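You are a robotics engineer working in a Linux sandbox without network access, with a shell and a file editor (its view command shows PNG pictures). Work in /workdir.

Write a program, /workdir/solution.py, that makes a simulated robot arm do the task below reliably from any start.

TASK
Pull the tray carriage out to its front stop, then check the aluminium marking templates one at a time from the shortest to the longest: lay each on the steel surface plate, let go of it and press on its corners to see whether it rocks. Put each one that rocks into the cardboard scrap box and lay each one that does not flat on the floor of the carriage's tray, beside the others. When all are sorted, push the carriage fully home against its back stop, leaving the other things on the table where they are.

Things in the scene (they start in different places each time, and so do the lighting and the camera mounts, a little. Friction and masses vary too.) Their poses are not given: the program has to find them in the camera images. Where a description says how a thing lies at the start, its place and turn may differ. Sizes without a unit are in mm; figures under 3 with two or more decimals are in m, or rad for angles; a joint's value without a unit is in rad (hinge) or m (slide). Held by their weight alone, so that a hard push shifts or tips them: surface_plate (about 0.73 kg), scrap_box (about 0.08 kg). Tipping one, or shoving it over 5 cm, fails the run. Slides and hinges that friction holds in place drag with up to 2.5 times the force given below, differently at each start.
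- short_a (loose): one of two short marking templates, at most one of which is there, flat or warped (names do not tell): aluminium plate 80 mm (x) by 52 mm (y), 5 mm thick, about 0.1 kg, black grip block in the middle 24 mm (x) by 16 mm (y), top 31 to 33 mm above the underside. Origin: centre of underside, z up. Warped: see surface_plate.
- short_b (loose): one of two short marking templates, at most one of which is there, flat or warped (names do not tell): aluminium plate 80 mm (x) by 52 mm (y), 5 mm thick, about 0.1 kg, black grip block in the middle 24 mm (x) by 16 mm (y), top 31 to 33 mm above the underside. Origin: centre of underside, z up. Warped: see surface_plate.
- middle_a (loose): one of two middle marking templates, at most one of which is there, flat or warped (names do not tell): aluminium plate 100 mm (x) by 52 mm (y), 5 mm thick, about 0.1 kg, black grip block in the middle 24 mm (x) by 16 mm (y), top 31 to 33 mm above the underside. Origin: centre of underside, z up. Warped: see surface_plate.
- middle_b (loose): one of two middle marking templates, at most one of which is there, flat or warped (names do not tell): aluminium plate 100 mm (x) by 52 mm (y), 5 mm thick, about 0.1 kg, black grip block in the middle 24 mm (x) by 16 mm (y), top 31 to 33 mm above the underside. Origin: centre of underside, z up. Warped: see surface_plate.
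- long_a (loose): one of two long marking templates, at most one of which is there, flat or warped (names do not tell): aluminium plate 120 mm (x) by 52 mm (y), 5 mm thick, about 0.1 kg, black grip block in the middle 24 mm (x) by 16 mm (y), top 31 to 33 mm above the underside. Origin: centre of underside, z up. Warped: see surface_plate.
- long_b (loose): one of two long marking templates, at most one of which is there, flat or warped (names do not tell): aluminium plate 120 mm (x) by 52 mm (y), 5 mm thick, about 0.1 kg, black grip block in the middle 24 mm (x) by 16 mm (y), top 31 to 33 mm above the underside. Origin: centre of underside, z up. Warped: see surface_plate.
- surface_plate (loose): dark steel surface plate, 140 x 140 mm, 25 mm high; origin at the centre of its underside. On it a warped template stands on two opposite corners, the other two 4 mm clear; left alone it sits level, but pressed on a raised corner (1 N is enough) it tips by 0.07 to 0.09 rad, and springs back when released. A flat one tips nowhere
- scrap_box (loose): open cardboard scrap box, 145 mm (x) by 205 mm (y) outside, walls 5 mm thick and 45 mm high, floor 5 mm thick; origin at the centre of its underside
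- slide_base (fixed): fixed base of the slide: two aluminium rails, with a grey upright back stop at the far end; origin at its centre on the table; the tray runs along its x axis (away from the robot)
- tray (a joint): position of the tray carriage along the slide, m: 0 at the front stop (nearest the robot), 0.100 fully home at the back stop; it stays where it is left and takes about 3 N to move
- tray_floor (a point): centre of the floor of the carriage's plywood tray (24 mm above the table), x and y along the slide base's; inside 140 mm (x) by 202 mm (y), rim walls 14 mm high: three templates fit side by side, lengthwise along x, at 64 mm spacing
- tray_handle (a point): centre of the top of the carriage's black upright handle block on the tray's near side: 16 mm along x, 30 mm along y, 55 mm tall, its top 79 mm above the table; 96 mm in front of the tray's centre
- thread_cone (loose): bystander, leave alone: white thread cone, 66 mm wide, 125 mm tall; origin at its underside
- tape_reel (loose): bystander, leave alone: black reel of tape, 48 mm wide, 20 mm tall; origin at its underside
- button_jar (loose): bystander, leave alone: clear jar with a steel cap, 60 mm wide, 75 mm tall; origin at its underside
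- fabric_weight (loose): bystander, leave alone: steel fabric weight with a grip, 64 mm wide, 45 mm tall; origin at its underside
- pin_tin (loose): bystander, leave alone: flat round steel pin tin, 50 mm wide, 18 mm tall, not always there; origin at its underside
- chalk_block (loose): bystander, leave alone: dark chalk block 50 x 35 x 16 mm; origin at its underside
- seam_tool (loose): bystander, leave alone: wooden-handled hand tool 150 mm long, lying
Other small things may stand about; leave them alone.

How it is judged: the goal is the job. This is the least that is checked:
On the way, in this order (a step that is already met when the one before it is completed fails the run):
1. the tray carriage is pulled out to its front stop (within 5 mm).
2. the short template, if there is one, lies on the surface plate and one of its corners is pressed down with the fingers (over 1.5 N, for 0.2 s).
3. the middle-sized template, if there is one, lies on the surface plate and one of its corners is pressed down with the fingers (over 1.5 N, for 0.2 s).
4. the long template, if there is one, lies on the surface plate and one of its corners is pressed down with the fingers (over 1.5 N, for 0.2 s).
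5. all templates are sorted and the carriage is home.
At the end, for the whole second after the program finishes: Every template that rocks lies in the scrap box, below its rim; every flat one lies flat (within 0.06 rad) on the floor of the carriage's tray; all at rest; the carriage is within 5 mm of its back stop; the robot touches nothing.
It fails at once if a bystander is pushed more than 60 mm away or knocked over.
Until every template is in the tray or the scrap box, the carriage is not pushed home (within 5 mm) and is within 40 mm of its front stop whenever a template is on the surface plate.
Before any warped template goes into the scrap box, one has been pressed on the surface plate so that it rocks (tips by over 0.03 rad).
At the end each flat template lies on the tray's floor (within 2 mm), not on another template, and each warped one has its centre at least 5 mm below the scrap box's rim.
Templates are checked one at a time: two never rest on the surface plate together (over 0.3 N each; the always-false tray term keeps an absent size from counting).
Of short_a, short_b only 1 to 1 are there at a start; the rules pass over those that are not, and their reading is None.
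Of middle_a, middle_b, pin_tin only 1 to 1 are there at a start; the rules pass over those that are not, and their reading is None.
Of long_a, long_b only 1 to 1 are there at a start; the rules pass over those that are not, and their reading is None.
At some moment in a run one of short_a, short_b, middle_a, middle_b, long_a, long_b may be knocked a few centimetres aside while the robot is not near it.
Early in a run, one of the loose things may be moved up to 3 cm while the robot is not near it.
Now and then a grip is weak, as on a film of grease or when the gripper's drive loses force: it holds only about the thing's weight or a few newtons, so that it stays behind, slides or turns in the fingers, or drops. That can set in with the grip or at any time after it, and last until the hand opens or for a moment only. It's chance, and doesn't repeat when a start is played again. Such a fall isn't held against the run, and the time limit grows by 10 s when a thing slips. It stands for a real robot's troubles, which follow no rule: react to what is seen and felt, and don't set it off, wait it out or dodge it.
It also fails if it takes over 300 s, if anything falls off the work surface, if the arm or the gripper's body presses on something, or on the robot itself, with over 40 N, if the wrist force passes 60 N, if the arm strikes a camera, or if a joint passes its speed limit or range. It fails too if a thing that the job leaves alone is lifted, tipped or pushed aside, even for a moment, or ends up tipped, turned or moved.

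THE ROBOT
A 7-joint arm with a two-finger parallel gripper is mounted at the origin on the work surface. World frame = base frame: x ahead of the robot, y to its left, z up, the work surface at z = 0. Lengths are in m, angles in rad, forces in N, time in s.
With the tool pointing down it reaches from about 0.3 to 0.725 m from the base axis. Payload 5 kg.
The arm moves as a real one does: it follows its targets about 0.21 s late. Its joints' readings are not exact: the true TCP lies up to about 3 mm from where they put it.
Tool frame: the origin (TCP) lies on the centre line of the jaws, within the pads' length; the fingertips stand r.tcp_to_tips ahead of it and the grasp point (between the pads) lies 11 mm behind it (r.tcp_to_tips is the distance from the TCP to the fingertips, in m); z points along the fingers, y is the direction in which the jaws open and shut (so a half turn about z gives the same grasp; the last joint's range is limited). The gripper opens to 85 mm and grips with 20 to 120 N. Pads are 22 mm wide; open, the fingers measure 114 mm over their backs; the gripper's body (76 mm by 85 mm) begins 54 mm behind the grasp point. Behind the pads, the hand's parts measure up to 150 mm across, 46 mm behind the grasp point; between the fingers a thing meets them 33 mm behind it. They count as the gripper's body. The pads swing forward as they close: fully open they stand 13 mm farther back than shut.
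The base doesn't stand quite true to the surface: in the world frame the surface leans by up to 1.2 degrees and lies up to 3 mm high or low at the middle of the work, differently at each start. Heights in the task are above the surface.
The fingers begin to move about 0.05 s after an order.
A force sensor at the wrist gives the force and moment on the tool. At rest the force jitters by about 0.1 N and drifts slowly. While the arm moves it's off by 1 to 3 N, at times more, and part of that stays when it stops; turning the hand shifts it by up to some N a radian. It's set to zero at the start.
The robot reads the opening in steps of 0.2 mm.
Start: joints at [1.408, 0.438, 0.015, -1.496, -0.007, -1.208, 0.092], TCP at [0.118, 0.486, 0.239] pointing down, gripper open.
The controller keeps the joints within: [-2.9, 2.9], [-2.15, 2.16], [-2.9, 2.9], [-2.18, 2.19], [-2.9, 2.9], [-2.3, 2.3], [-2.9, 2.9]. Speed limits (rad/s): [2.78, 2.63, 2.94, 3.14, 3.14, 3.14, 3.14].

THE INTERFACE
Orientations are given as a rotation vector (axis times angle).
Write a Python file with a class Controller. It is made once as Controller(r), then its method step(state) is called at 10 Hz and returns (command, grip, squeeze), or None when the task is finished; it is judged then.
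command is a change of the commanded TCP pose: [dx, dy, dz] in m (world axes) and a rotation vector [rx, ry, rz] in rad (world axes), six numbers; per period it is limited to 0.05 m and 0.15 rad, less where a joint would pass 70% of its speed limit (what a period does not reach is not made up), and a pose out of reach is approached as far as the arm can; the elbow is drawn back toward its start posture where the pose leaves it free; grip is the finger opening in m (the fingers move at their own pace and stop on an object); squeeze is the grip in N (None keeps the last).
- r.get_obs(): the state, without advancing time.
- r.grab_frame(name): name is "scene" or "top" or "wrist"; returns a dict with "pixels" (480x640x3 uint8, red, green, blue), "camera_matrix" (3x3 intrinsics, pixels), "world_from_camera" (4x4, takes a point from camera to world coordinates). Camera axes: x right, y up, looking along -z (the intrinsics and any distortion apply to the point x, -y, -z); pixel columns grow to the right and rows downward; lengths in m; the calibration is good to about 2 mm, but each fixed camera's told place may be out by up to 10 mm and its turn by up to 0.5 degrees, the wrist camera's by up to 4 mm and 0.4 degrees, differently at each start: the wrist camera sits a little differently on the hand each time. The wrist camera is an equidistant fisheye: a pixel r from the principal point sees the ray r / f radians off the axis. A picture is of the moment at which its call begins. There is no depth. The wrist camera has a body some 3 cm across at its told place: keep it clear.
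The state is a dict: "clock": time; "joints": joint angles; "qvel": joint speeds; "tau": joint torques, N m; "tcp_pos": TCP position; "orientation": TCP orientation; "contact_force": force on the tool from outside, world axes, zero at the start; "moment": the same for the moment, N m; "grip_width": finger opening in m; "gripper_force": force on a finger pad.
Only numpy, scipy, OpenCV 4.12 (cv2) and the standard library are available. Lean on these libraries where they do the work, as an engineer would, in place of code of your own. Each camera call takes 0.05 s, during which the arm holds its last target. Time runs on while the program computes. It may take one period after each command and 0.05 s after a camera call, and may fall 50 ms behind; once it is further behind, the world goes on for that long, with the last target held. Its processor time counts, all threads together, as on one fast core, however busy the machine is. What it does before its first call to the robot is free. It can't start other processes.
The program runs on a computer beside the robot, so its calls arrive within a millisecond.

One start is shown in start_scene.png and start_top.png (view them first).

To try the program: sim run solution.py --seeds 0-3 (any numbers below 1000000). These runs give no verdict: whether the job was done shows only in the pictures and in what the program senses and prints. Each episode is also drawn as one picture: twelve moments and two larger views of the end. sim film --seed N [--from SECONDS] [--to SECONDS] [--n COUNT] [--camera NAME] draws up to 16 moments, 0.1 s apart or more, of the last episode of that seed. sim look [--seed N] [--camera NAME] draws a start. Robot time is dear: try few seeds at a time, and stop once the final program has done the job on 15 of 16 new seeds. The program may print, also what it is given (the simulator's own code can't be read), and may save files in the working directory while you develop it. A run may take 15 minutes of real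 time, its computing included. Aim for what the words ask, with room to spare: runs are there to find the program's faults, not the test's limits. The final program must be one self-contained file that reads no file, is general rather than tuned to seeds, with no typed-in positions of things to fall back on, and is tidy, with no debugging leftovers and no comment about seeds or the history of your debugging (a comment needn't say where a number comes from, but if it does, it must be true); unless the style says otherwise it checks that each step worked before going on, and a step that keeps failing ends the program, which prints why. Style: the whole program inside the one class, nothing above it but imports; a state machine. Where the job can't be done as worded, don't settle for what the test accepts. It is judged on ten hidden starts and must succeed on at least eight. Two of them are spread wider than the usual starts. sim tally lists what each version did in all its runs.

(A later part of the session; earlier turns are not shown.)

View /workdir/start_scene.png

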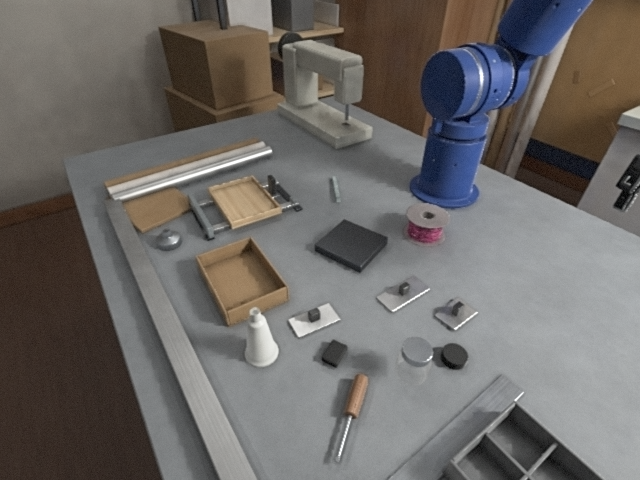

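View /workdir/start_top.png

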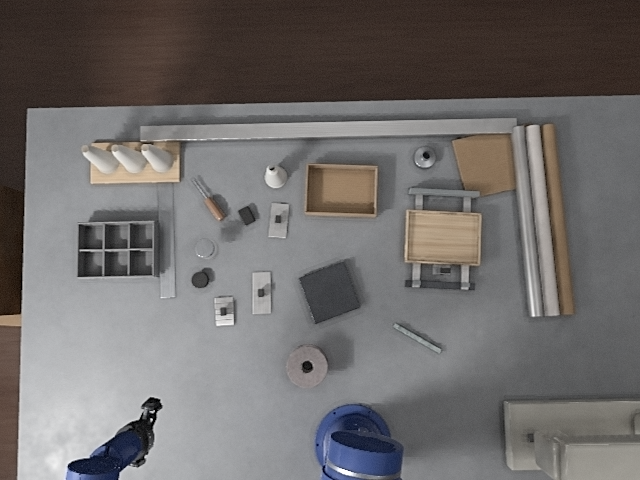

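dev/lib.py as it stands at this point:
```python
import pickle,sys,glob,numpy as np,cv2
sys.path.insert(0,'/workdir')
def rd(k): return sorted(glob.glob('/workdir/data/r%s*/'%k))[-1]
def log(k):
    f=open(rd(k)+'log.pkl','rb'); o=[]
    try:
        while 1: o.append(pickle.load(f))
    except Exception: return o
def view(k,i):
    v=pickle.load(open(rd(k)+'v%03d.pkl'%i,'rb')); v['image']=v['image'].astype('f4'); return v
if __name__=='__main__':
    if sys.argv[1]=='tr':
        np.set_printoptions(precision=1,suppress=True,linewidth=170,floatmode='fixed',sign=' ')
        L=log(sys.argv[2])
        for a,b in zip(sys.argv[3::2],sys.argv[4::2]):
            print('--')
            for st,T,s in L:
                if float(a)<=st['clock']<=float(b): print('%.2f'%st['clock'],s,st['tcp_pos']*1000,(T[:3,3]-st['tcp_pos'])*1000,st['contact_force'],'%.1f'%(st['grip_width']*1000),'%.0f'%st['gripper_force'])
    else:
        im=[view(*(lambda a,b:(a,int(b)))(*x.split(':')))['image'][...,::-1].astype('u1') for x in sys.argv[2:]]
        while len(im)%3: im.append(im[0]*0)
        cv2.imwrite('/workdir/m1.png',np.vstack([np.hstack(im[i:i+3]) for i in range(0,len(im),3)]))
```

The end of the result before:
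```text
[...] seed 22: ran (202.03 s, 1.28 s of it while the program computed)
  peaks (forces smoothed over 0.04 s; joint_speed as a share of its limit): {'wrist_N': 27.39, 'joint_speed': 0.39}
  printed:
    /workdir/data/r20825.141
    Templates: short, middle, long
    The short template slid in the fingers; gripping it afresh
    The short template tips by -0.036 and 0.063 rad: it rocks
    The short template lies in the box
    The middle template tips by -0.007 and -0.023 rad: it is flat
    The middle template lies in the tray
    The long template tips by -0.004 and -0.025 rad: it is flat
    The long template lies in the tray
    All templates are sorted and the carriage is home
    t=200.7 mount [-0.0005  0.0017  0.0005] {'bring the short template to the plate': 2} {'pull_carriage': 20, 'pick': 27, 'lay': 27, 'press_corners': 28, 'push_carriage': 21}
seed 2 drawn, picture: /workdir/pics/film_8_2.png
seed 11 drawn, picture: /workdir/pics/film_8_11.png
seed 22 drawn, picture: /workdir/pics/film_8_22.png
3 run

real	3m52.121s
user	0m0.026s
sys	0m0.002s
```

```bash
cd /workdir; cat data/r20825.146/ev.txt; grep -hE "held|rec|fit|creep" data/r20825.058/ev.txt data/r20825.141/ev.txt
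```

View /workdir/pics/film_8_11.png

```text
   0.0 == identify
   4.1   rec v1 ('short', 'middle', 'long') -> long [ 0.3959  0.4096 -0.0055] -0.003 tilt 0.00 ['1.00l', '0.43m', '0.16s'] 3
   6.3   rec v2 ('short', 'middle', 'long') -> middle [ 0.4557  0.2763 -0.0026] -0.025 tilt 0.00 ['1.00m', '0.67s', '0.36l'] 3
   8.5   rec v3 ('short', 'middle', 'long') -> short [ 0.5765  0.1877 -0.0011] 0.174 tilt 0.00 ['1.00s', '0.41m'] 2
   8.5 == calibrate
   9.3   rec v4 ['short'] -> short [ 0.5767  0.1876 -0.0013] 0.170 tilt 0.00 ['1.00s'] 1
  12.6   rec v5 ['short'] -> short [ 0.5833  0.1863 -0.0008] 0.174 tilt 0.00 ['1.00s'] 1
  12.6 == pull_carriage
  16.2   fit v6 tray [ 0.5808 -0.2531  0.0357] 0.000 [1. 1. 1. 1.]
  27.3   creep True v 0.009 went 64.7 of 114.0 [ 0.4462 -0.2528  0.0674]
  29.6   fit v7 tray [ 0.5244 -0.2533  0.0355] 0.001 [1. 1. 1. 1.]
  29.6 == choose_goal
  32.5   fit v8 plate [0.4134 0.0754 0.0156] 0.172 [1. 1. 1. 1.]
  32.5 == locate
  34.1   rec v9 ['short'] -> short [ 0.5806  0.1903 -0.0012] 0.173 tilt 0.00 ['1.00s'] 1
  34.1 == pick
  37.4   held v10 [39.8 10.6]
  38.3   held v11 [39.8 10.6]
  38.3 == carry
  41.3 == lay
  41.3   held v12 [40.  10.6]
  46.1   creep True v 0.005 went 11.1 of 19.0 [0.4138 0.0758 0.0412]
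  46.8 == locate
  48.5   rec v13 ['short'] -> short [0.4137 0.0763 0.0253] 0.174 tilt 0.00 ['1.00s', '0.53s'] 2
  48.5 == press_corners
  53.2   creep True v 0.004 went 10.8 of 22.0 [0.3711 0.0924 0.0325]
  56.0   shift [0.2 0. ]
  56.0   shift [-0.2  0.4]
  60.1   creep True v 0.004 went 10.4 of 22.0 [0.3795 0.0472 0.0329]
  61.5   shift [0. 0.]
  61.5   shift [ 0.7 -0.5]
  61.5 == choose_goal
  65.0   fit v20 tray [ 0.5244 -0.2533  0.0355] -0.001 [1. 1. 1. 1.]
  65.0 == locate
  67.9   rec v21 ['short'] -> short [0.4134 0.0764 0.0247] 0.177 tilt 0.00 ['1.00s', '0.31s'] 2
  67.9 == pick
  71.1   held v22 [39.6 10.4]
  71.8   held v23 [39.8 10.6]
  71.8 == carry
  75.5 == lay
  75.5   held v24 [39.4 10.6]
  79.8   creep True v 0.005 went 9.4 of 19.0 [ 0.5244 -0.189   0.0439]
  80.5 == locate
  82.3   rec v25 ['short'] -> short [ 0.5245 -0.1881  0.0247] 0.001 tilt 0.00 ['1.00s', '0.31s'] 2
  82.3 == choose_goal
  84.9   fit v26 plate [0.4132 0.0755 0.0158] 0.174 [1. 1. 1. 1.]
  84.9 == locate
  86.7   rec v27 ['middle'] -> middle [ 0.46    0.2785 -0.0024] -0.027 tilt 0.00 ['1.00m'] 1
  86.7 == pick
  90.1   held v28 [49.4 10. ]
  91.0   held v29 [49.2 10. ]
  91.0 == carry
  94.3 == lay
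  94.3   held v30 [49.4  9.8]
  99.1   creep True v 0.005 went 11.3 of 19.0 [0.4133 0.0758 0.0412]
  99.8 == locate
 101.6   rec v31 ['middle'] -> middle [0.4135 0.0764 0.0259] 0.174 tilt 0.00 ['1.00m', '0.47m', '0.09m'] 3
 101.6 == press_corners
 106.4   creep True v 0.004 went 11.3 of 22.0 [0.3615 0.0908 0.0326]
 109.1   shift [-0.5 -1.1]
 109.1   shift [-0.5 -1. ]
 113.3   creep True v 0.004 went 10.9 of 22.0 [0.3693 0.0458 0.033 ]
 114.7   shift [-1.4 -2.3]
 114.7   shift [-0.1 -2.3]
 114.7 == choose_goal
 118.0   fit v38 box [0.6936 0.0678 0.0391] -0.045 [1. 1. 1. 1.]
 118.0 == locate
 120.7   rec v39 ['middle'] -> middle [0.4122 0.0759 0.0256] 0.167 tilt 0.00 ['1.00m', '0.34m', '0.30m'] 3
 120.7 == pick
 123.9   held v40 [49.6 10.4]
 124.6   held v41 [49.6 10.4]
 124.6 == carry
 128.2 == lay
 128.2   held v42 [49.4 11.4]
 136.4   creep True v 0.008 went 49.4 of 55.0 [0.6861 0.0057 0.0173]
 137.1 == locate
 139.1   rec v43 ['middle'] -> middle [0.6842 0.0067 0.007 ] -0.046 tilt 0.00 ['1.00m', '0.19m'] 2
 139.1 == choose_goal
 141.7   fit v44 plate [0.4132 0.0755 0.0156] 0.174 [1.   0.98 1.   1.  ]
 141.7 == locate
 144.0   rec v45 ['long'] -> None [ 0.4499  0.4256 -0.0055] 0.002 tilt 0.00 ['0.43l', '0.39l', '0.35l', '0.35l'] 33
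 146.0   rec v46 ['long'] -> long [ 0.4488  0.4251 -0.0047] 0.000 tilt 0.00 ['1.00l'] 1
 146.0 == pick
 149.4   held v47 [60.2 10.6]
 150.3   held v48 [58.2 10.6]
 153.4   creep True v 0.005 went 13.1 of 24.0 [0.4487 0.4257 0.0132]
 154.1 == locate
 155.9   rec v49 ['long'] -> long [ 0.4485  0.4263 -0.0045] 0.004 tilt 0.00 ['1.00l'] 1
 155.9 == pick
 159.3   held v50 [60.  10.4]
 160.1   held v51 [60.   7.4]
 164.7   creep True v 0.005 went 20.4 of 24.0 [0.4488 0.4265 0.0061]
 165.4 == locate
 167.2   rec v52 ['long'] -> long [ 0.4483  0.424  -0.0045] 0.007 tilt 0.00 ['1.00l'] 1
 167.2 == pick
 170.6   held v53 [60.  10.4]
 171.5   held v54 [58.2 10.6]
 174.6   creep True v 0.005 went 13.1 of 24.0 [0.4481 0.4247 0.0133]
 175.3 == locate
 177.1   rec v55 ['long'] -> long [ 0.4477  0.4256 -0.0051] 0.010 tilt 0.00 ['1.00l'] 1
 177.1 == pick
 180.5   held v56 [59.8 10.2]
 181.4 == carry
 185.1 == lay
 185.1   held v57 [60.2 10. ]
 190.1   creep True v 0.005 went 12.4 of 19.0 [0.4135 0.0758 0.04  ]
 190.8 == locate
 192.6   rec v58 ['long'] -> long [0.4136 0.0764 0.0245] 0.178 tilt 0.00 ['1.00l', '0.58l', '0.04l'] 3
 192.6 == press_corners
 197.1   creep True v 0.004 went 10.0 of 22.0 [0.3516 0.0889 0.0325]
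 199.7   shift [0.2 0.1]
 199.7   shift [-0.2  0.3]
 203.6   creep True v 0.004 went 9.6 of 22.0 [0.3597 0.0437 0.0329]
 205.0   shift [-0.1 -0.1]
 205.0   shift [0.5 0.2]
 205.0 == choose_goal
 208.5   fit v65 tray [ 0.5245 -0.2533  0.0352] 0.001 [1. 1. 1. 1.]
 209.8   rec v66 ['short'] -> short [ 0.5246 -0.1882  0.0251] 0.003 tilt 0.00 ['1.00s', '0.35s'] 2
 209.8 == locate
 212.4   rec v67 ['long'] -> long [0.4134 0.0758 0.0242] 0.177 tilt 0.00 ['1.00l', '0.35l', '0.13l'] 3
 212.4 == pick
 215.6   held v68 [59.6 10.2]
 216.4   held v69 [59.8 10.2]
 216.4 == carry
 220.5 == lay
 220.5   held v70 [59.  10.4]
 224.8   creep True v 0.005 went 9.2 of 19.0 [ 0.5245 -0.253   0.0439]
 225.5 == locate
 227.3   rec v71 ['long'] -> long [ 0.5249 -0.2521  0.0252] 0.003 tilt 0.00 ['1.00l', '0.59l'] 2
 227.3 == choose_goal
 228.4   rec v72 ['short'] -> short [ 0.5246 -0.1881  0.0253] 0.003 tilt 0.00 ['1.00s', '0.34s'] 2
 229.5   rec v73 ['long'] -> long [ 0.5248 -0.2521  0.025 ] 0.000 tilt 0.00 ['1.00l', '0.44l'] 2
 229.5 == push_carriage
 230.5   fit v74 tray [ 0.5245 -0.2533  0.0356] 0.001 [1. 1. 1. 1.]
 237.9   creep True v 0.009 went 7.0 of 114.0 [ 0.5084 -0.2524  0.0671]
 240.4   fit v75 tray [ 0.6247 -0.2529  0.0364] 0.000 [1. 1. 1. 1.]
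 240.4 == None
   5.0   rec v1 ('short', 'middle', 'long') -> long [0.6784 0.1615 0.0051] -0.240 tilt 0.00 ['0.82l', '0.59m', '0.36s', '0.00s'] 4
   7.0   rec v2 ('short', 'middle', 'long') -> short [0.4579 0.1348 0.0055] -0.129 tilt 0.00 ['0.78s', '0.31l', '0.29m'] 3
  11.5   rec v3 ('short', 'middle', 'long') -> None [ 0.369  -0.5515  0.005 ] -1.597 tilt 0.00 ['0.47s', '0.25l', '0.20m', '0.20l'] 7
  14.9   rec v4 ('short', 'middle', 'long') -> None [ 0.375  -0.5475  0.005 ] -1.571 tilt 0.00 ['0.46m', '0.38s', '0.35s', '0.33l'] 6
  20.9   rec v5 ('short', 'middle', 'long') -> None [0.499  0.5465 0.005 ] 1.562 tilt 0.00 ['0.40s'] 1
  24.3   rec v6 ('short', 'middle', 'long') -> long [0.6821 0.1579 0.0063] -0.242 tilt 0.00 ['1.00l', '0.20l'] 2
  27.4   rec v7 ('short', 'middle', 'long') -> long [0.6784 0.1613 0.0049] -0.239 tilt 0.00 ['0.90l', '0.58l', '0.50s', '0.43l'] 4
  29.1   rec v8 ['long'] -> long [0.6785 0.1615 0.0055] -0.240 tilt 0.00 ['0.93l', '0.56l', '0.47l'] 3
  32.5   rec v9 ['long'] -> long [0.6827 0.1579 0.0061] -0.242 tilt 0.00 ['1.00l', '0.52l', '0.41l'] 3
  35.6   fit v10 tray [ 0.5447 -0.2516  0.0322] -0.059 [1. 1. 1. 1.]
  45.4   creep True v 0.009 went 55.1 of 114.0 [ 0.42   -0.2414  0.0636]
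  47.5   fit v11 tray [ 0.4975 -0.2491  0.0322] -0.058 [1. 1. 1. 1.]
  50.0   fit v12 plate [ 0.4914 -0.007   0.0164] 0.078 [1.   1.   1.   0.99]
  52.4   rec v13 ['short'] -> short [0.4619 0.1352 0.0059] -0.128 tilt 0.00 ['0.80s'] 1
  55.7   held v14 [39.4 11.4]
  56.5   held v15 [39.8 11.4]
  58.6   held v16 [39.6 10.8]
  62.4   creep True v 0.005 went 6.5 of 19.0 [ 0.4916 -0.0068  0.0467]
  64.8   rec v17 ['short'] -> short [ 0.4911 -0.0061  0.03  ] 0.074 tilt 0.00 ['0.80s', '0.44s', '0.14s'] 3
  70.0   creep True v 0.004 went 13.1 of 22.0 [0.4508 0.0141 0.0349]
  76.2   creep True v 0.004 went 13.3 of 22.0 [ 0.4541 -0.0317  0.0347]
  80.8   fit v24 box [ 0.6971 -0.0102  0.0406] -0.056 [1. 1. 1. 1.]
  82.8   rec v25 ['short'] -> short [ 0.4888 -0.0063  0.0301] 0.069 tilt 0.00 ['0.80s', '0.59s', '0.07s'] 3
  86.0   held v26 [39.8 11. ]
  86.8   held v27 [39.8 11. ]
  89.9   held v28 [39.4 12.2]
  97.2   creep True v 0.008 went 41.2 of 55.0 [ 0.6784 -0.0727  0.0271]
  99.8   rec v29 ['short'] -> short [ 0.6779 -0.0716  0.0092] -0.062 tilt 0.00 ['0.80s', '0.19s', '0.00s'] 3
 102.1   fit v30 plate [ 0.4915 -0.0072  0.0164] 0.078 [1.   1.   1.   0.98]
 104.5   rec v31 ['long'] -> long [0.6584 0.1862 0.0062] -0.267 tilt 0.00 ['0.77l', '0.41l', '0.27l'] 3
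 105.5   rec v32 ['long'] -> long [0.6582 0.1859 0.0058] -0.269 tilt 0.00 ['0.81l'] 1
 108.8   held v33 [60.4 15. ]
 109.6   held v34 [60.4 15. ]
 113.2   held v35 [60.4 12.6]
 120.3   creep True v 0.008 went 43.9 of 55.0 [ 0.4927 -0.0071  0.0452]
 122.8   rec v36 ['long'] -> long [ 0.4929 -0.0064  0.0288] 0.072 tilt 0.00 ['1.00l', '0.52l', '0.52l'] 3
 127.8   creep True v 0.004 went 12.0 of 22.0 [0.4323 0.0125 0.0348]
 133.7   creep True v 0.004 went 12.4 of 22.0 [ 0.4359 -0.0332  0.0344]
 138.3   fit v43 box [ 0.6971 -0.0102  0.0407] -0.056 [1. 1. 1. 1.]
 139.6   rec v44 ['short'] -> short [ 0.6778 -0.0716  0.009 ] -0.061 tilt 0.00 ['0.80s', '0.13s', '0.13s'] 3
 141.8   rec v45 ['long'] -> long [ 0.4921 -0.0068  0.0288] 0.059 tilt 0.00 ['0.87l', '0.40l', '0.15l'] 3
 145.0   held v46 [59.4 12. ]
 145.8   held v47 [59.4 12. ]
 148.9   held v48 [59.2 12. ]
 153.1   creep True v 0.005 went 5.9 of 19.0 [ 0.6975 -0.0143  0.0265]
 155.6   rec v49 ['long'] -> long [ 0.6969 -0.013   0.0083] -0.059 tilt 0.00 ['0.83l', '0.42l'] 2
 157.4   fit v50 tray [ 0.4975 -0.2491  0.0322] -0.057 [1. 1. 1. 1.]
 165.1   creep True v 0.009 went 7.4 of 114.0 [ 0.4819 -0.2492  0.0638]
 167.5   fit v51 tray [ 0.5975 -0.2544  0.0326] -0.058 [1. 1. 1. 1.]
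   4.4   rec v1 ('short', 'middle', 'long') -> short [0.5307 0.182  0.003 ] -0.062 tilt 0.00 ['1.00s', '0.52l', '0.46m'] 3
   6.0   rec v2 ('short', 'middle', 'long') -> middle [0.4388 0.0797 0.0016] 0.016 tilt 0.00 ['1.00m', '0.42l', '0.38s'] 3
   7.5   rec v3 ('short', 'middle', 'long') -> long [0.4489 0.2558 0.0008] 0.292 tilt 0.00 ['1.00l', '0.40m', '0.36s'] 3
   8.5   rec v4 ['long'] -> long [0.4489 0.2559 0.0007] 0.291 tilt 0.00 ['1.00l'] 1
  11.8   rec v5 ['long'] -> long [0.4514 0.2553 0.0016] 0.293 tilt 0.00 ['1.00l'] 1
  15.6   fit v6 tray [ 0.5282 -0.333   0.0377] -0.002 [1. 1. 1. 1.]
  27.8   creep True v 0.009 went 73.8 of 114.0 [ 0.3844 -0.3312  0.0691]
  30.1   fit v7 tray [ 0.4617 -0.3327  0.0385] -0.002 [1. 1. 1. 1.]
  31.8   fit v8 plate [ 0.4392 -0.1063  0.0191] -0.360 [1.   1.   1.   0.94]
  34.5   rec v9 ['short'] -> short [0.5218 0.1946 0.0036] -0.063 tilt 0.00 ['1.00s'] 1
  37.8   held v10 [39.6 10.4]
  38.6   held v11 [40.6 12.2]
  41.2   creep True v 0.005 went 10.6 of 24.0 [0.5228 0.1952 0.0239]
  43.8   rec v12 ['short'] -> short [0.5232 0.1959 0.0037] -0.063 tilt 0.00 ['1.00s'] 1
  47.1   held v13 [39.8 10.8]
  48.0   held v14 [40.  10.8]
  51.0   held v15 [39.8 10.8]
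  56.7   creep True v 0.005 went 16.5 of 19.0 [ 0.4398 -0.1062  0.0393]
  59.1   rec v16 ['short'] -> short [ 0.4385 -0.1061  0.0315] -0.391 tilt 0.00 ['1.00s', '0.47s', '0.34s'] 3
  64.2   creep True v 0.004 went 12.3 of 22.0 [ 0.4113 -0.0697  0.0372]
  70.1   creep True v 0.004 went 11.6 of 22.0 [ 0.3936 -0.1129  0.038 ]
  74.2   fit v23 box [0.6496 0.0498 0.0395] 0.031 [1. 1. 1. 1.]
  76.0   rec v24 ['short'] -> short [ 0.4362 -0.1054  0.0315] -0.387 tilt 0.00 ['1.00s', '0.72s', '0.61s'] 3
  79.2   held v25 [39.8 10.8]
  80.0   held v26 [39.8 10.8]
  82.5   held v27 [39.6 11. ]
  86.3   creep True v 0.005 went 4.5 of 19.0 [ 0.6364 -0.0133  0.0267]
  88.9   rec v28 ['short'] -> short [ 0.6363 -0.0125  0.0092] 0.034 tilt 0.00 ['1.00s', '0.51s', '0.14s'] 3
  90.7   fit v29 plate [ 0.4393 -0.1066  0.0191] -0.366 [1.   1.   1.   0.96]
  93.0   rec v30 ['middle'] -> middle [0.4405 0.0802 0.0019] 0.016 tilt 0.00 ['1.00m'] 1
  96.4   held v31 [49. 10.]
  97.1   held v32 [49.2 10. ]
 100.4   held v33 [49. 10.]
 104.8   creep True v 0.005 went 10.1 of 19.0 [ 0.4392 -0.1062  0.0458]
 107.3   rec v34 ['middle'] -> middle [ 0.4393 -0.1057  0.0287] -0.361 tilt 0.00 ['1.00m', '0.48m', '0.23m'] 3
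 111.7   creep True v 0.004 went 9.4 of 22.0 [ 0.4018 -0.0666  0.0373]
 116.7   creep True v 0.004 went 9.0 of 22.0 [ 0.3853 -0.1093  0.0377]
 120.8   fit v41 tray [ 0.4617 -0.3327  0.0385] -0.002 [1. 1. 1. 1.]
 122.7   rec v42 ['middle'] -> middle [ 0.438  -0.1058  0.0285] -0.344 tilt 0.00 ['1.00m', '0.20m'] 2
 125.8   held v43 [49.6 10.6]
 126.8   held v44 [49.6 10.6]
 128.9   held v45 [49.  10.6]
 133.4   creep True v 0.005 went 10.3 of 19.0 [ 0.4624 -0.2685  0.0459]
 135.8   rec v46 ['middle'] -> middle [ 0.4627 -0.2677  0.0266] 0.005 tilt 0.00 ['1.00m', '0.34m', '0.33m'] 3
 137.6   fit v47 plate [ 0.4395 -0.1066  0.0183] -0.368 [1.   1.   1.   0.95]
 140.5   rec v48 ['long'] -> long [0.4505 0.2568 0.0006] 0.292 tilt 0.00 ['1.00l'] 1
 144.3   held v49 [59.2 16.8]
 145.1   held v50 [59.2 17.2]
 149.3   held v51 [59.2 16.4]
 153.6   creep True v 0.005 went 9.5 of 19.0 [ 0.4407 -0.1067  0.0461]
 156.0   rec v52 ['long'] -> long [ 0.4396 -0.1057  0.0294] -0.362 tilt 0.00 ['1.00l', '0.33l', '0.23l'] 3
 160.6   creep True v 0.004 went 10.1 of 22.0 [ 0.3924 -0.063   0.0374]
 167.2   creep True v 0.004 went 9.7 of 22.0 [ 0.3765 -0.1058  0.0378]
 171.4   fit v59 tray [ 0.4617 -0.3327  0.0385] -0.002 [1. 1. 1. 1.]
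 172.6   rec v60 ['middle'] -> middle [ 0.4628 -0.2677  0.0264] 0.005 tilt 0.00 ['1.00m', '0.45m', '0.22m'] 3
 174.2   rec v61 ['long'] -> long [ 0.439  -0.1068  0.0293] -0.363 tilt 0.00 ['1.00l', '0.32l', '0.13l'] 3
 177.4   held v62 [59.6 10.6]
 178.2   held v63 [59.8 10.6]
 180.7   held v64 [59.4 10.8]
 184.9   creep True v 0.005 went 9.1 of 19.0 [ 0.4619 -0.3324  0.0471]
 187.4   rec v65 ['long'] -> long [ 0.4622 -0.3318  0.0287] 0.000 tilt 0.00 ['1.00l', '0.33l'] 2
 188.5   rec v66 ['middle'] -> middle [ 0.4627 -0.2677  0.0267] 0.004 tilt 0.00 ['1.00m', '0.37m'] 2
 189.6   rec v67 ['long'] -> long [ 0.4621 -0.3319  0.0285] -0.002 tilt 0.00 ['1.00l', '0.46l'] 2
 190.7   fit v68 tray [ 0.4618 -0.3327  0.0386] -0.002 [1. 1. 1. 1.]
 198.2   creep True v 0.009 went 7.9 of 114.0 [ 0.4466 -0.3326  0.0702]
 200.7   fit v69 tray [ 0.5618 -0.3329  0.0376] -0.003 [1. 1. 1. 1.]
```

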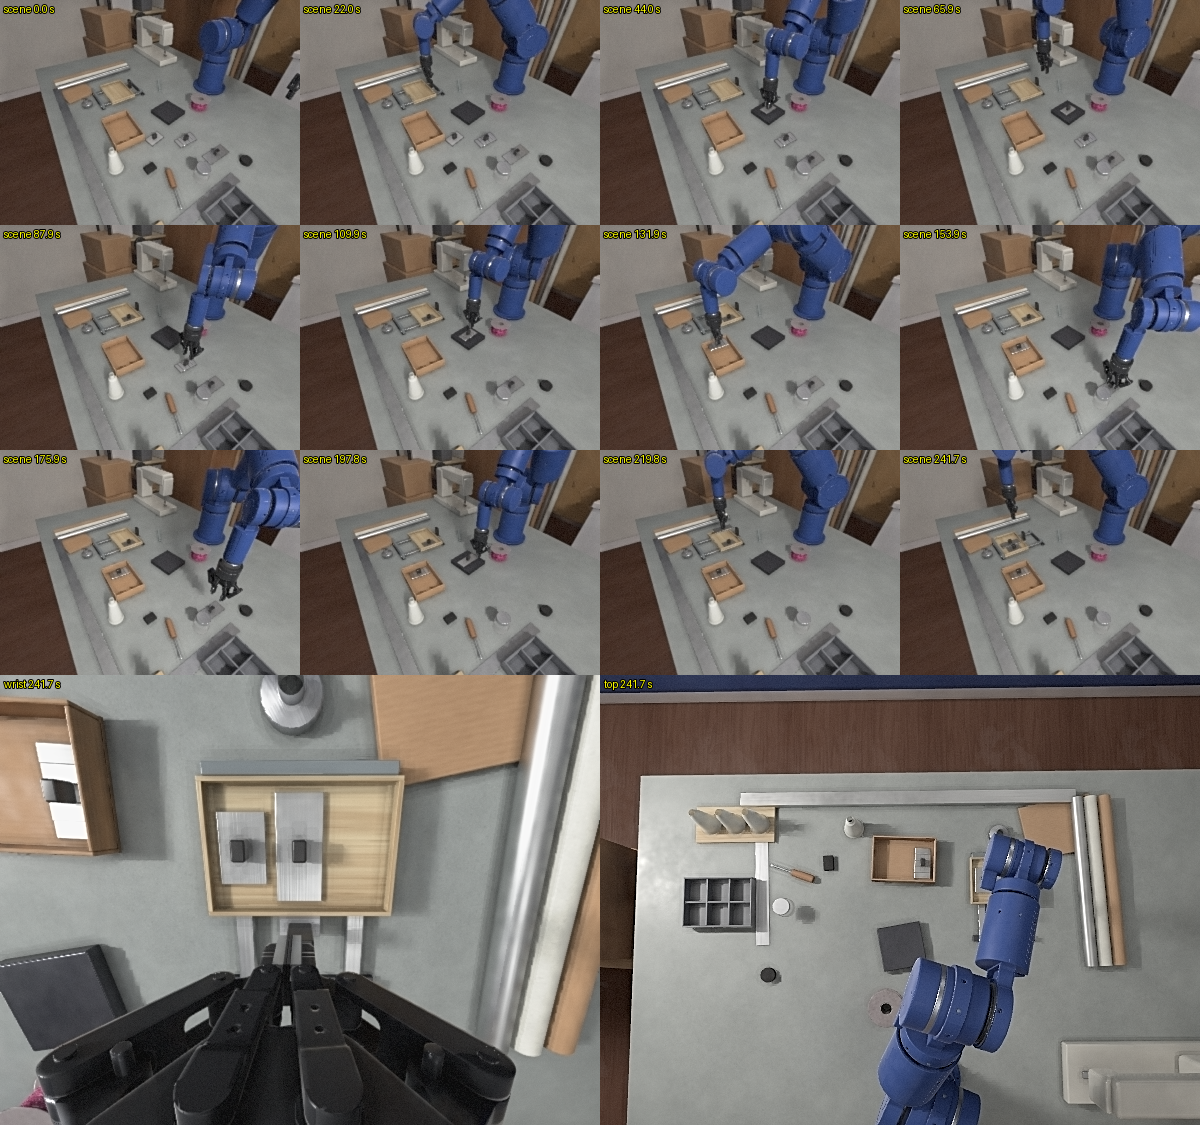

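```bash
cd /workdir; python3 dev/lib.py im 20825.058:2 20825.058:17 20825.058:31 20825.058:26 20825.058:28 20825.058:34 20825.146:47 20825.146:48 20825.146:51 20825.141:10 20825.141:11 20825.141:50; python3 dev/lib.py tr 20825.146 159 161 105.8 109.1; python3 dev/lib.py tr 20825.141 37 38.7
```

View /workdir/m1.png

```text
--
159.07 pick [ 448.9  426.4   13.2] [-0.3 -0.1 -0.7] [-0.2  0.1  0.5] 28.0 0
159.18 pick [ 448.9  426.5   13.3] [-0.4 -0.2 -0.8] [ 0.1  0.5  1.5] 15.5 22
159.28 pick [ 448.9  426.5   13.3] [-0.4 -0.2  2.9] [-1.6  0.8  9.4] 15.5 23
159.43 pick [ 448.8  426.5   13.2] [-0.3 -0.2  9.7] [-0.4  0.2 -0.7] 15.2 36
159.53 pick [ 448.9  426.5   13.3] [-0.3 -0.2 13.3] [-0.4  0.1 -0.2] 15.8 7
159.62 pick [ 448.6  426.2   13.4] [-0.1  0.1 13.1] [ 0.0  0.9 -0.4] 15.8 7
159.72 pick [ 447.5  424.3   16.7] [ 1.1  2.0  9.8] [-0.3  0.1 -0.2] 15.8 6
159.82 pick [ 448.0  424.5   21.9] [ 0.5  1.8  4.6] [-0.4 -0.2  0.2] 15.8 5
159.93 pick [ 448.5  424.8   25.2] [ 0.0  1.5  1.3] [-0.2  0.3  0.1] 15.8 6
160.03 pick [ 448.6  424.8   26.1] [-0.1  1.5  0.4] [-0.3  0.1 -0.1] 15.7 7
160.12 pick [ 448.8  425.6   26.5] [-0.2  0.7 -0.5] [-0.6  0.3  0.0] 15.7 7
160.28 pick [ 448.9  425.9   26.8] [-0.3  0.4 -1.3] [-0.4  0.2 -0.3] 15.7 7
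160.38 pick [ 448.9  426.0   26.8] [-0.3  0.3 -1.8] [-0.5  0.2 -0.3] 15.7 7
160.47 pick [ 448.9  426.1   26.8] [-0.3  0.2 -2.3] [-0.4  0.2 -0.2] 15.7 7
160.57 pick [ 448.8  426.1   26.8] [-0.3  0.2 -2.8] [-0.3  0.1 -0.2] 15.7 7
160.68 pick [ 448.9  426.1   26.8] [-0.3  0.2 -3.3] [-0.4  0.2 -0.2] 15.7 7
160.78 pick [ 448.9  426.1   26.8] [-0.3  0.2 -3.8] [-0.4  0.2 -0.1] 15.7 7
160.88 pick [ 448.8  426.1   26.8] [-0.3  0.2 -4.3] [-0.3  0.2 -0.2] 15.7 7
160.97 pick [ 448.9  426.1   26.8] [-0.3  0.2 -4.8] [-0.4  0.1 -0.1] 15.7 7
--
105.81 press_corners [ 361.5   90.9   34.9] [-0.3 -0.4 -1.8] [-0.5  0.1  0.3] 0.0 0
105.91 press_corners [ 361.5   90.9   34.5] [-0.3 -0.4 -1.8] [-0.6  0.2  0.4] 0.0 0
106.01 press_corners [ 361.5   91.0   34.1] [-0.3 -0.4 -1.8] [-0.4  0.2  0.5] 0.0 0
106.11 press_corners [ 361.5   91.0   33.7] [-0.3 -0.4 -1.8] [-0.4  0.1  0.5] 0.0 0
106.21 press_corners [ 361.5   90.9   33.3] [-0.3 -0.4 -1.8] [-0.5 -0.1  0.9] 0.0 0
106.31 press_corners [ 361.5   90.9   32.9] [-0.3 -0.4 -0.0] [-0.8 -0.4  3.9] 0.0 2
106.41 press_corners [ 361.5   90.8   32.6] [-0.3 -0.3  0.3] [-1.4  0.2 11.4] -0.0 5
106.51 press_corners [ 361.5   90.8   32.7] [-0.3 -0.2  0.3] [-0.8  1.0 10.3] -0.0 5
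106.61 press_corners [ 361.5   90.7   32.7] [-0.2 -0.2  0.2] [-0.2  1.1  8.6] -0.0 4
106.71 press_corners [ 361.4   90.7   32.8] [-0.2 -0.2  0.0] [ 0.3  1.1  7.5] -0.0 4
106.81 press_corners [ 361.4   90.7   32.8] [-0.2 -0.2 -0.1] [ 0.5  0.9  6.7] -0.0 3
106.91 press_corners [ 361.4   90.7   32.8] [-0.2 -0.1 -0.3] [ 0.5  0.6  6.3] -0.0 3
107.01 press_corners [ 361.3   90.6   32.8] [-0.1 -0.1 -0.4] [ 0.6  0.4  5.8] -0.0 3
107.11 press_corners [ 361.3   90.6   32.8] [-0.1 -0.1 -0.5] [ 0.6  0.4  5.6] -0.0 3
107.21 press_corners [ 361.3   90.6   32.8] [-0.1 -0.1 -0.7] [ 0.6  0.3  5.2] -0.0 2
107.31 press_corners [ 361.3   90.7   32.8] [-0.1 -0.1 -0.9] [ 0.6  0.0  5.1] -0.0 2
107.41 press_corners [ 361.6   90.9   32.9] [-0.4 -0.4 -1.2] [-1.1  0.1  3.4] -0.0 1
107.51 press_corners [ 361.7   91.0   32.9] [-0.5 -0.5 -1.3] [-0.6 -0.3  4.4] 0.0 2
107.61 press_corners [ 361.7   91.0   32.5] [-0.5 -0.5 -0.9] [-0.4 -1.2 15.3] 0.0 7
107.71 press_corners [ 361.8   91.0   32.4] [-0.6 -0.5 -0.7] [-1.9 -1.6 22.0] 0.0 11
107.81 press_corners [ 361.8   90.9   32.4] [-0.6 -0.4 -0.6] [-2.5  1.2 20.2] -0.0 10
107.91 press_corners [ 361.8   90.9   32.5] [-0.6 -0.3 -0.6] [-2.3  1.5 17.6] -0.0 9
108.01 press_corners [ 361.8   90.9   32.5] [-0.6 -0.4 -0.5] [-1.8  0.7 17.0] -0.0 8
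108.11 press_corners [ 361.8   90.9   32.5] [-0.6 -0.4 -0.4] [-1.4  1.0 16.2] -0.0 8
108.21 press_corners [ 361.8   90.9   32.5] [-0.5 -0.4  1.4] [-1.0  1.1 15.3] -0.0 8
108.36 press_corners [ 361.7   90.9   32.6] [-0.5 -0.4  5.5] [-0.6  1.3 14.1] -0.0 7
108.46 press_corners [ 362.0   90.9   32.7] [-0.8 -0.4  9.4] [-2.3  0.3  9.5] -0.0 5
108.56 press_corners [ 362.3   90.8   33.0] [-1.1 -0.3 10.9] [ 0.6  0.2  1.7] -0.0 1
108.66 press_corners [ 360.1   90.3   34.9] [ 1.1  0.2  9.1] [-0.4 -0.0  0.2] 0.0 0
108.76 press_corners [ 360.4   90.9   39.0] [ 0.8 -0.3  4.9] [-0.3  0.0  0.6] 0.0 0
108.86 press_corners [ 361.6   91.5   42.7] [-0.4 -0.9  1.2] [-0.7 -0.0  0.8] 0.0 0
108.96 press_corners [ 361.8   91.5   44.1] [-0.6 -0.9 -0.2] [-0.7 -0.1  0.5] 0.0 0
109.06 press_corners [ 361.5   91.2   44.2] [ 0.6 -5.4 -0.3] [-0.7 -0.0  0.1] 0.0 0
--
37.02 pick [ 522.0  194.9   32.2] [-0.2 -0.3 -8.9] [-0.1  0.4  0.5] 34.0 0
37.12 pick [ 522.0  194.9   29.4] [-0.2 -0.3 -8.9] [ 0.0  0.2  0.5] 34.0 0
37.23 pick [ 522.0  194.9   26.6] [-0.1 -0.3 -6.1] [-0.3  0.2  0.3] 34.0 0
37.33 pick [ 521.9  194.9   23.9] [-0.1 -0.3 -3.3] [-0.0  0.2  0.2] 34.0 0
37.42 pick [ 521.7  194.8   21.9] [ 0.1 -0.2 -1.4] [-0.2  0.1 -0.0] 34.0 0
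37.52 pick [ 521.7  194.8   21.3] [ 0.1 -0.2 -0.7] [-0.1  0.2  0.2] 34.0 0
37.62 pick [ 521.8  194.9   21.2] [ 0.0 -0.3 -0.7] [-0.1  0.0  0.2] 28.0 0
37.73 pick [ 521.8  194.8   21.3] [-0.0 -0.2 -0.7] [ 0.0  0.9  3.6] 15.3 26
37.83 pick [ 521.8  194.8   21.3] [ 0.0 -0.2  2.9] [ 0.4  0.7  2.7] 15.3 26
37.98 pick [ 521.7  194.8   21.3] [ 0.2 -0.2  9.6] [-0.1  0.3 -0.3] 15.8 8
38.08 pick [ 521.6  194.8   21.3] [ 0.3 -0.2 13.2] [-0.2  0.3  0.0] 15.8 5
38.17 pick [ 520.7  194.6   21.4] [  1.2   0.0  13.2] [-0.2  0.1 -0.1] 15.8 5
38.27 pick [ 518.3  193.5   24.4] [  3.5   1.1  10.2] [-0.4  0.3 -1.1] 14.7 41
38.38 pick [ 519.8  194.0   29.8] [ 2.1  0.6  4.8] [-0.3  0.3 -0.3] 14.5 50
38.48 pick [ 521.8  194.8   33.7] [ 0.1 -0.2  0.9] [ 0.2  0.2 -0.6] 14.5 50
38.58 pick [ 522.0  195.0   34.6] [-0.2 -0.4 -0.6] [-0.4  0.1 -0.6] 14.5 50
```

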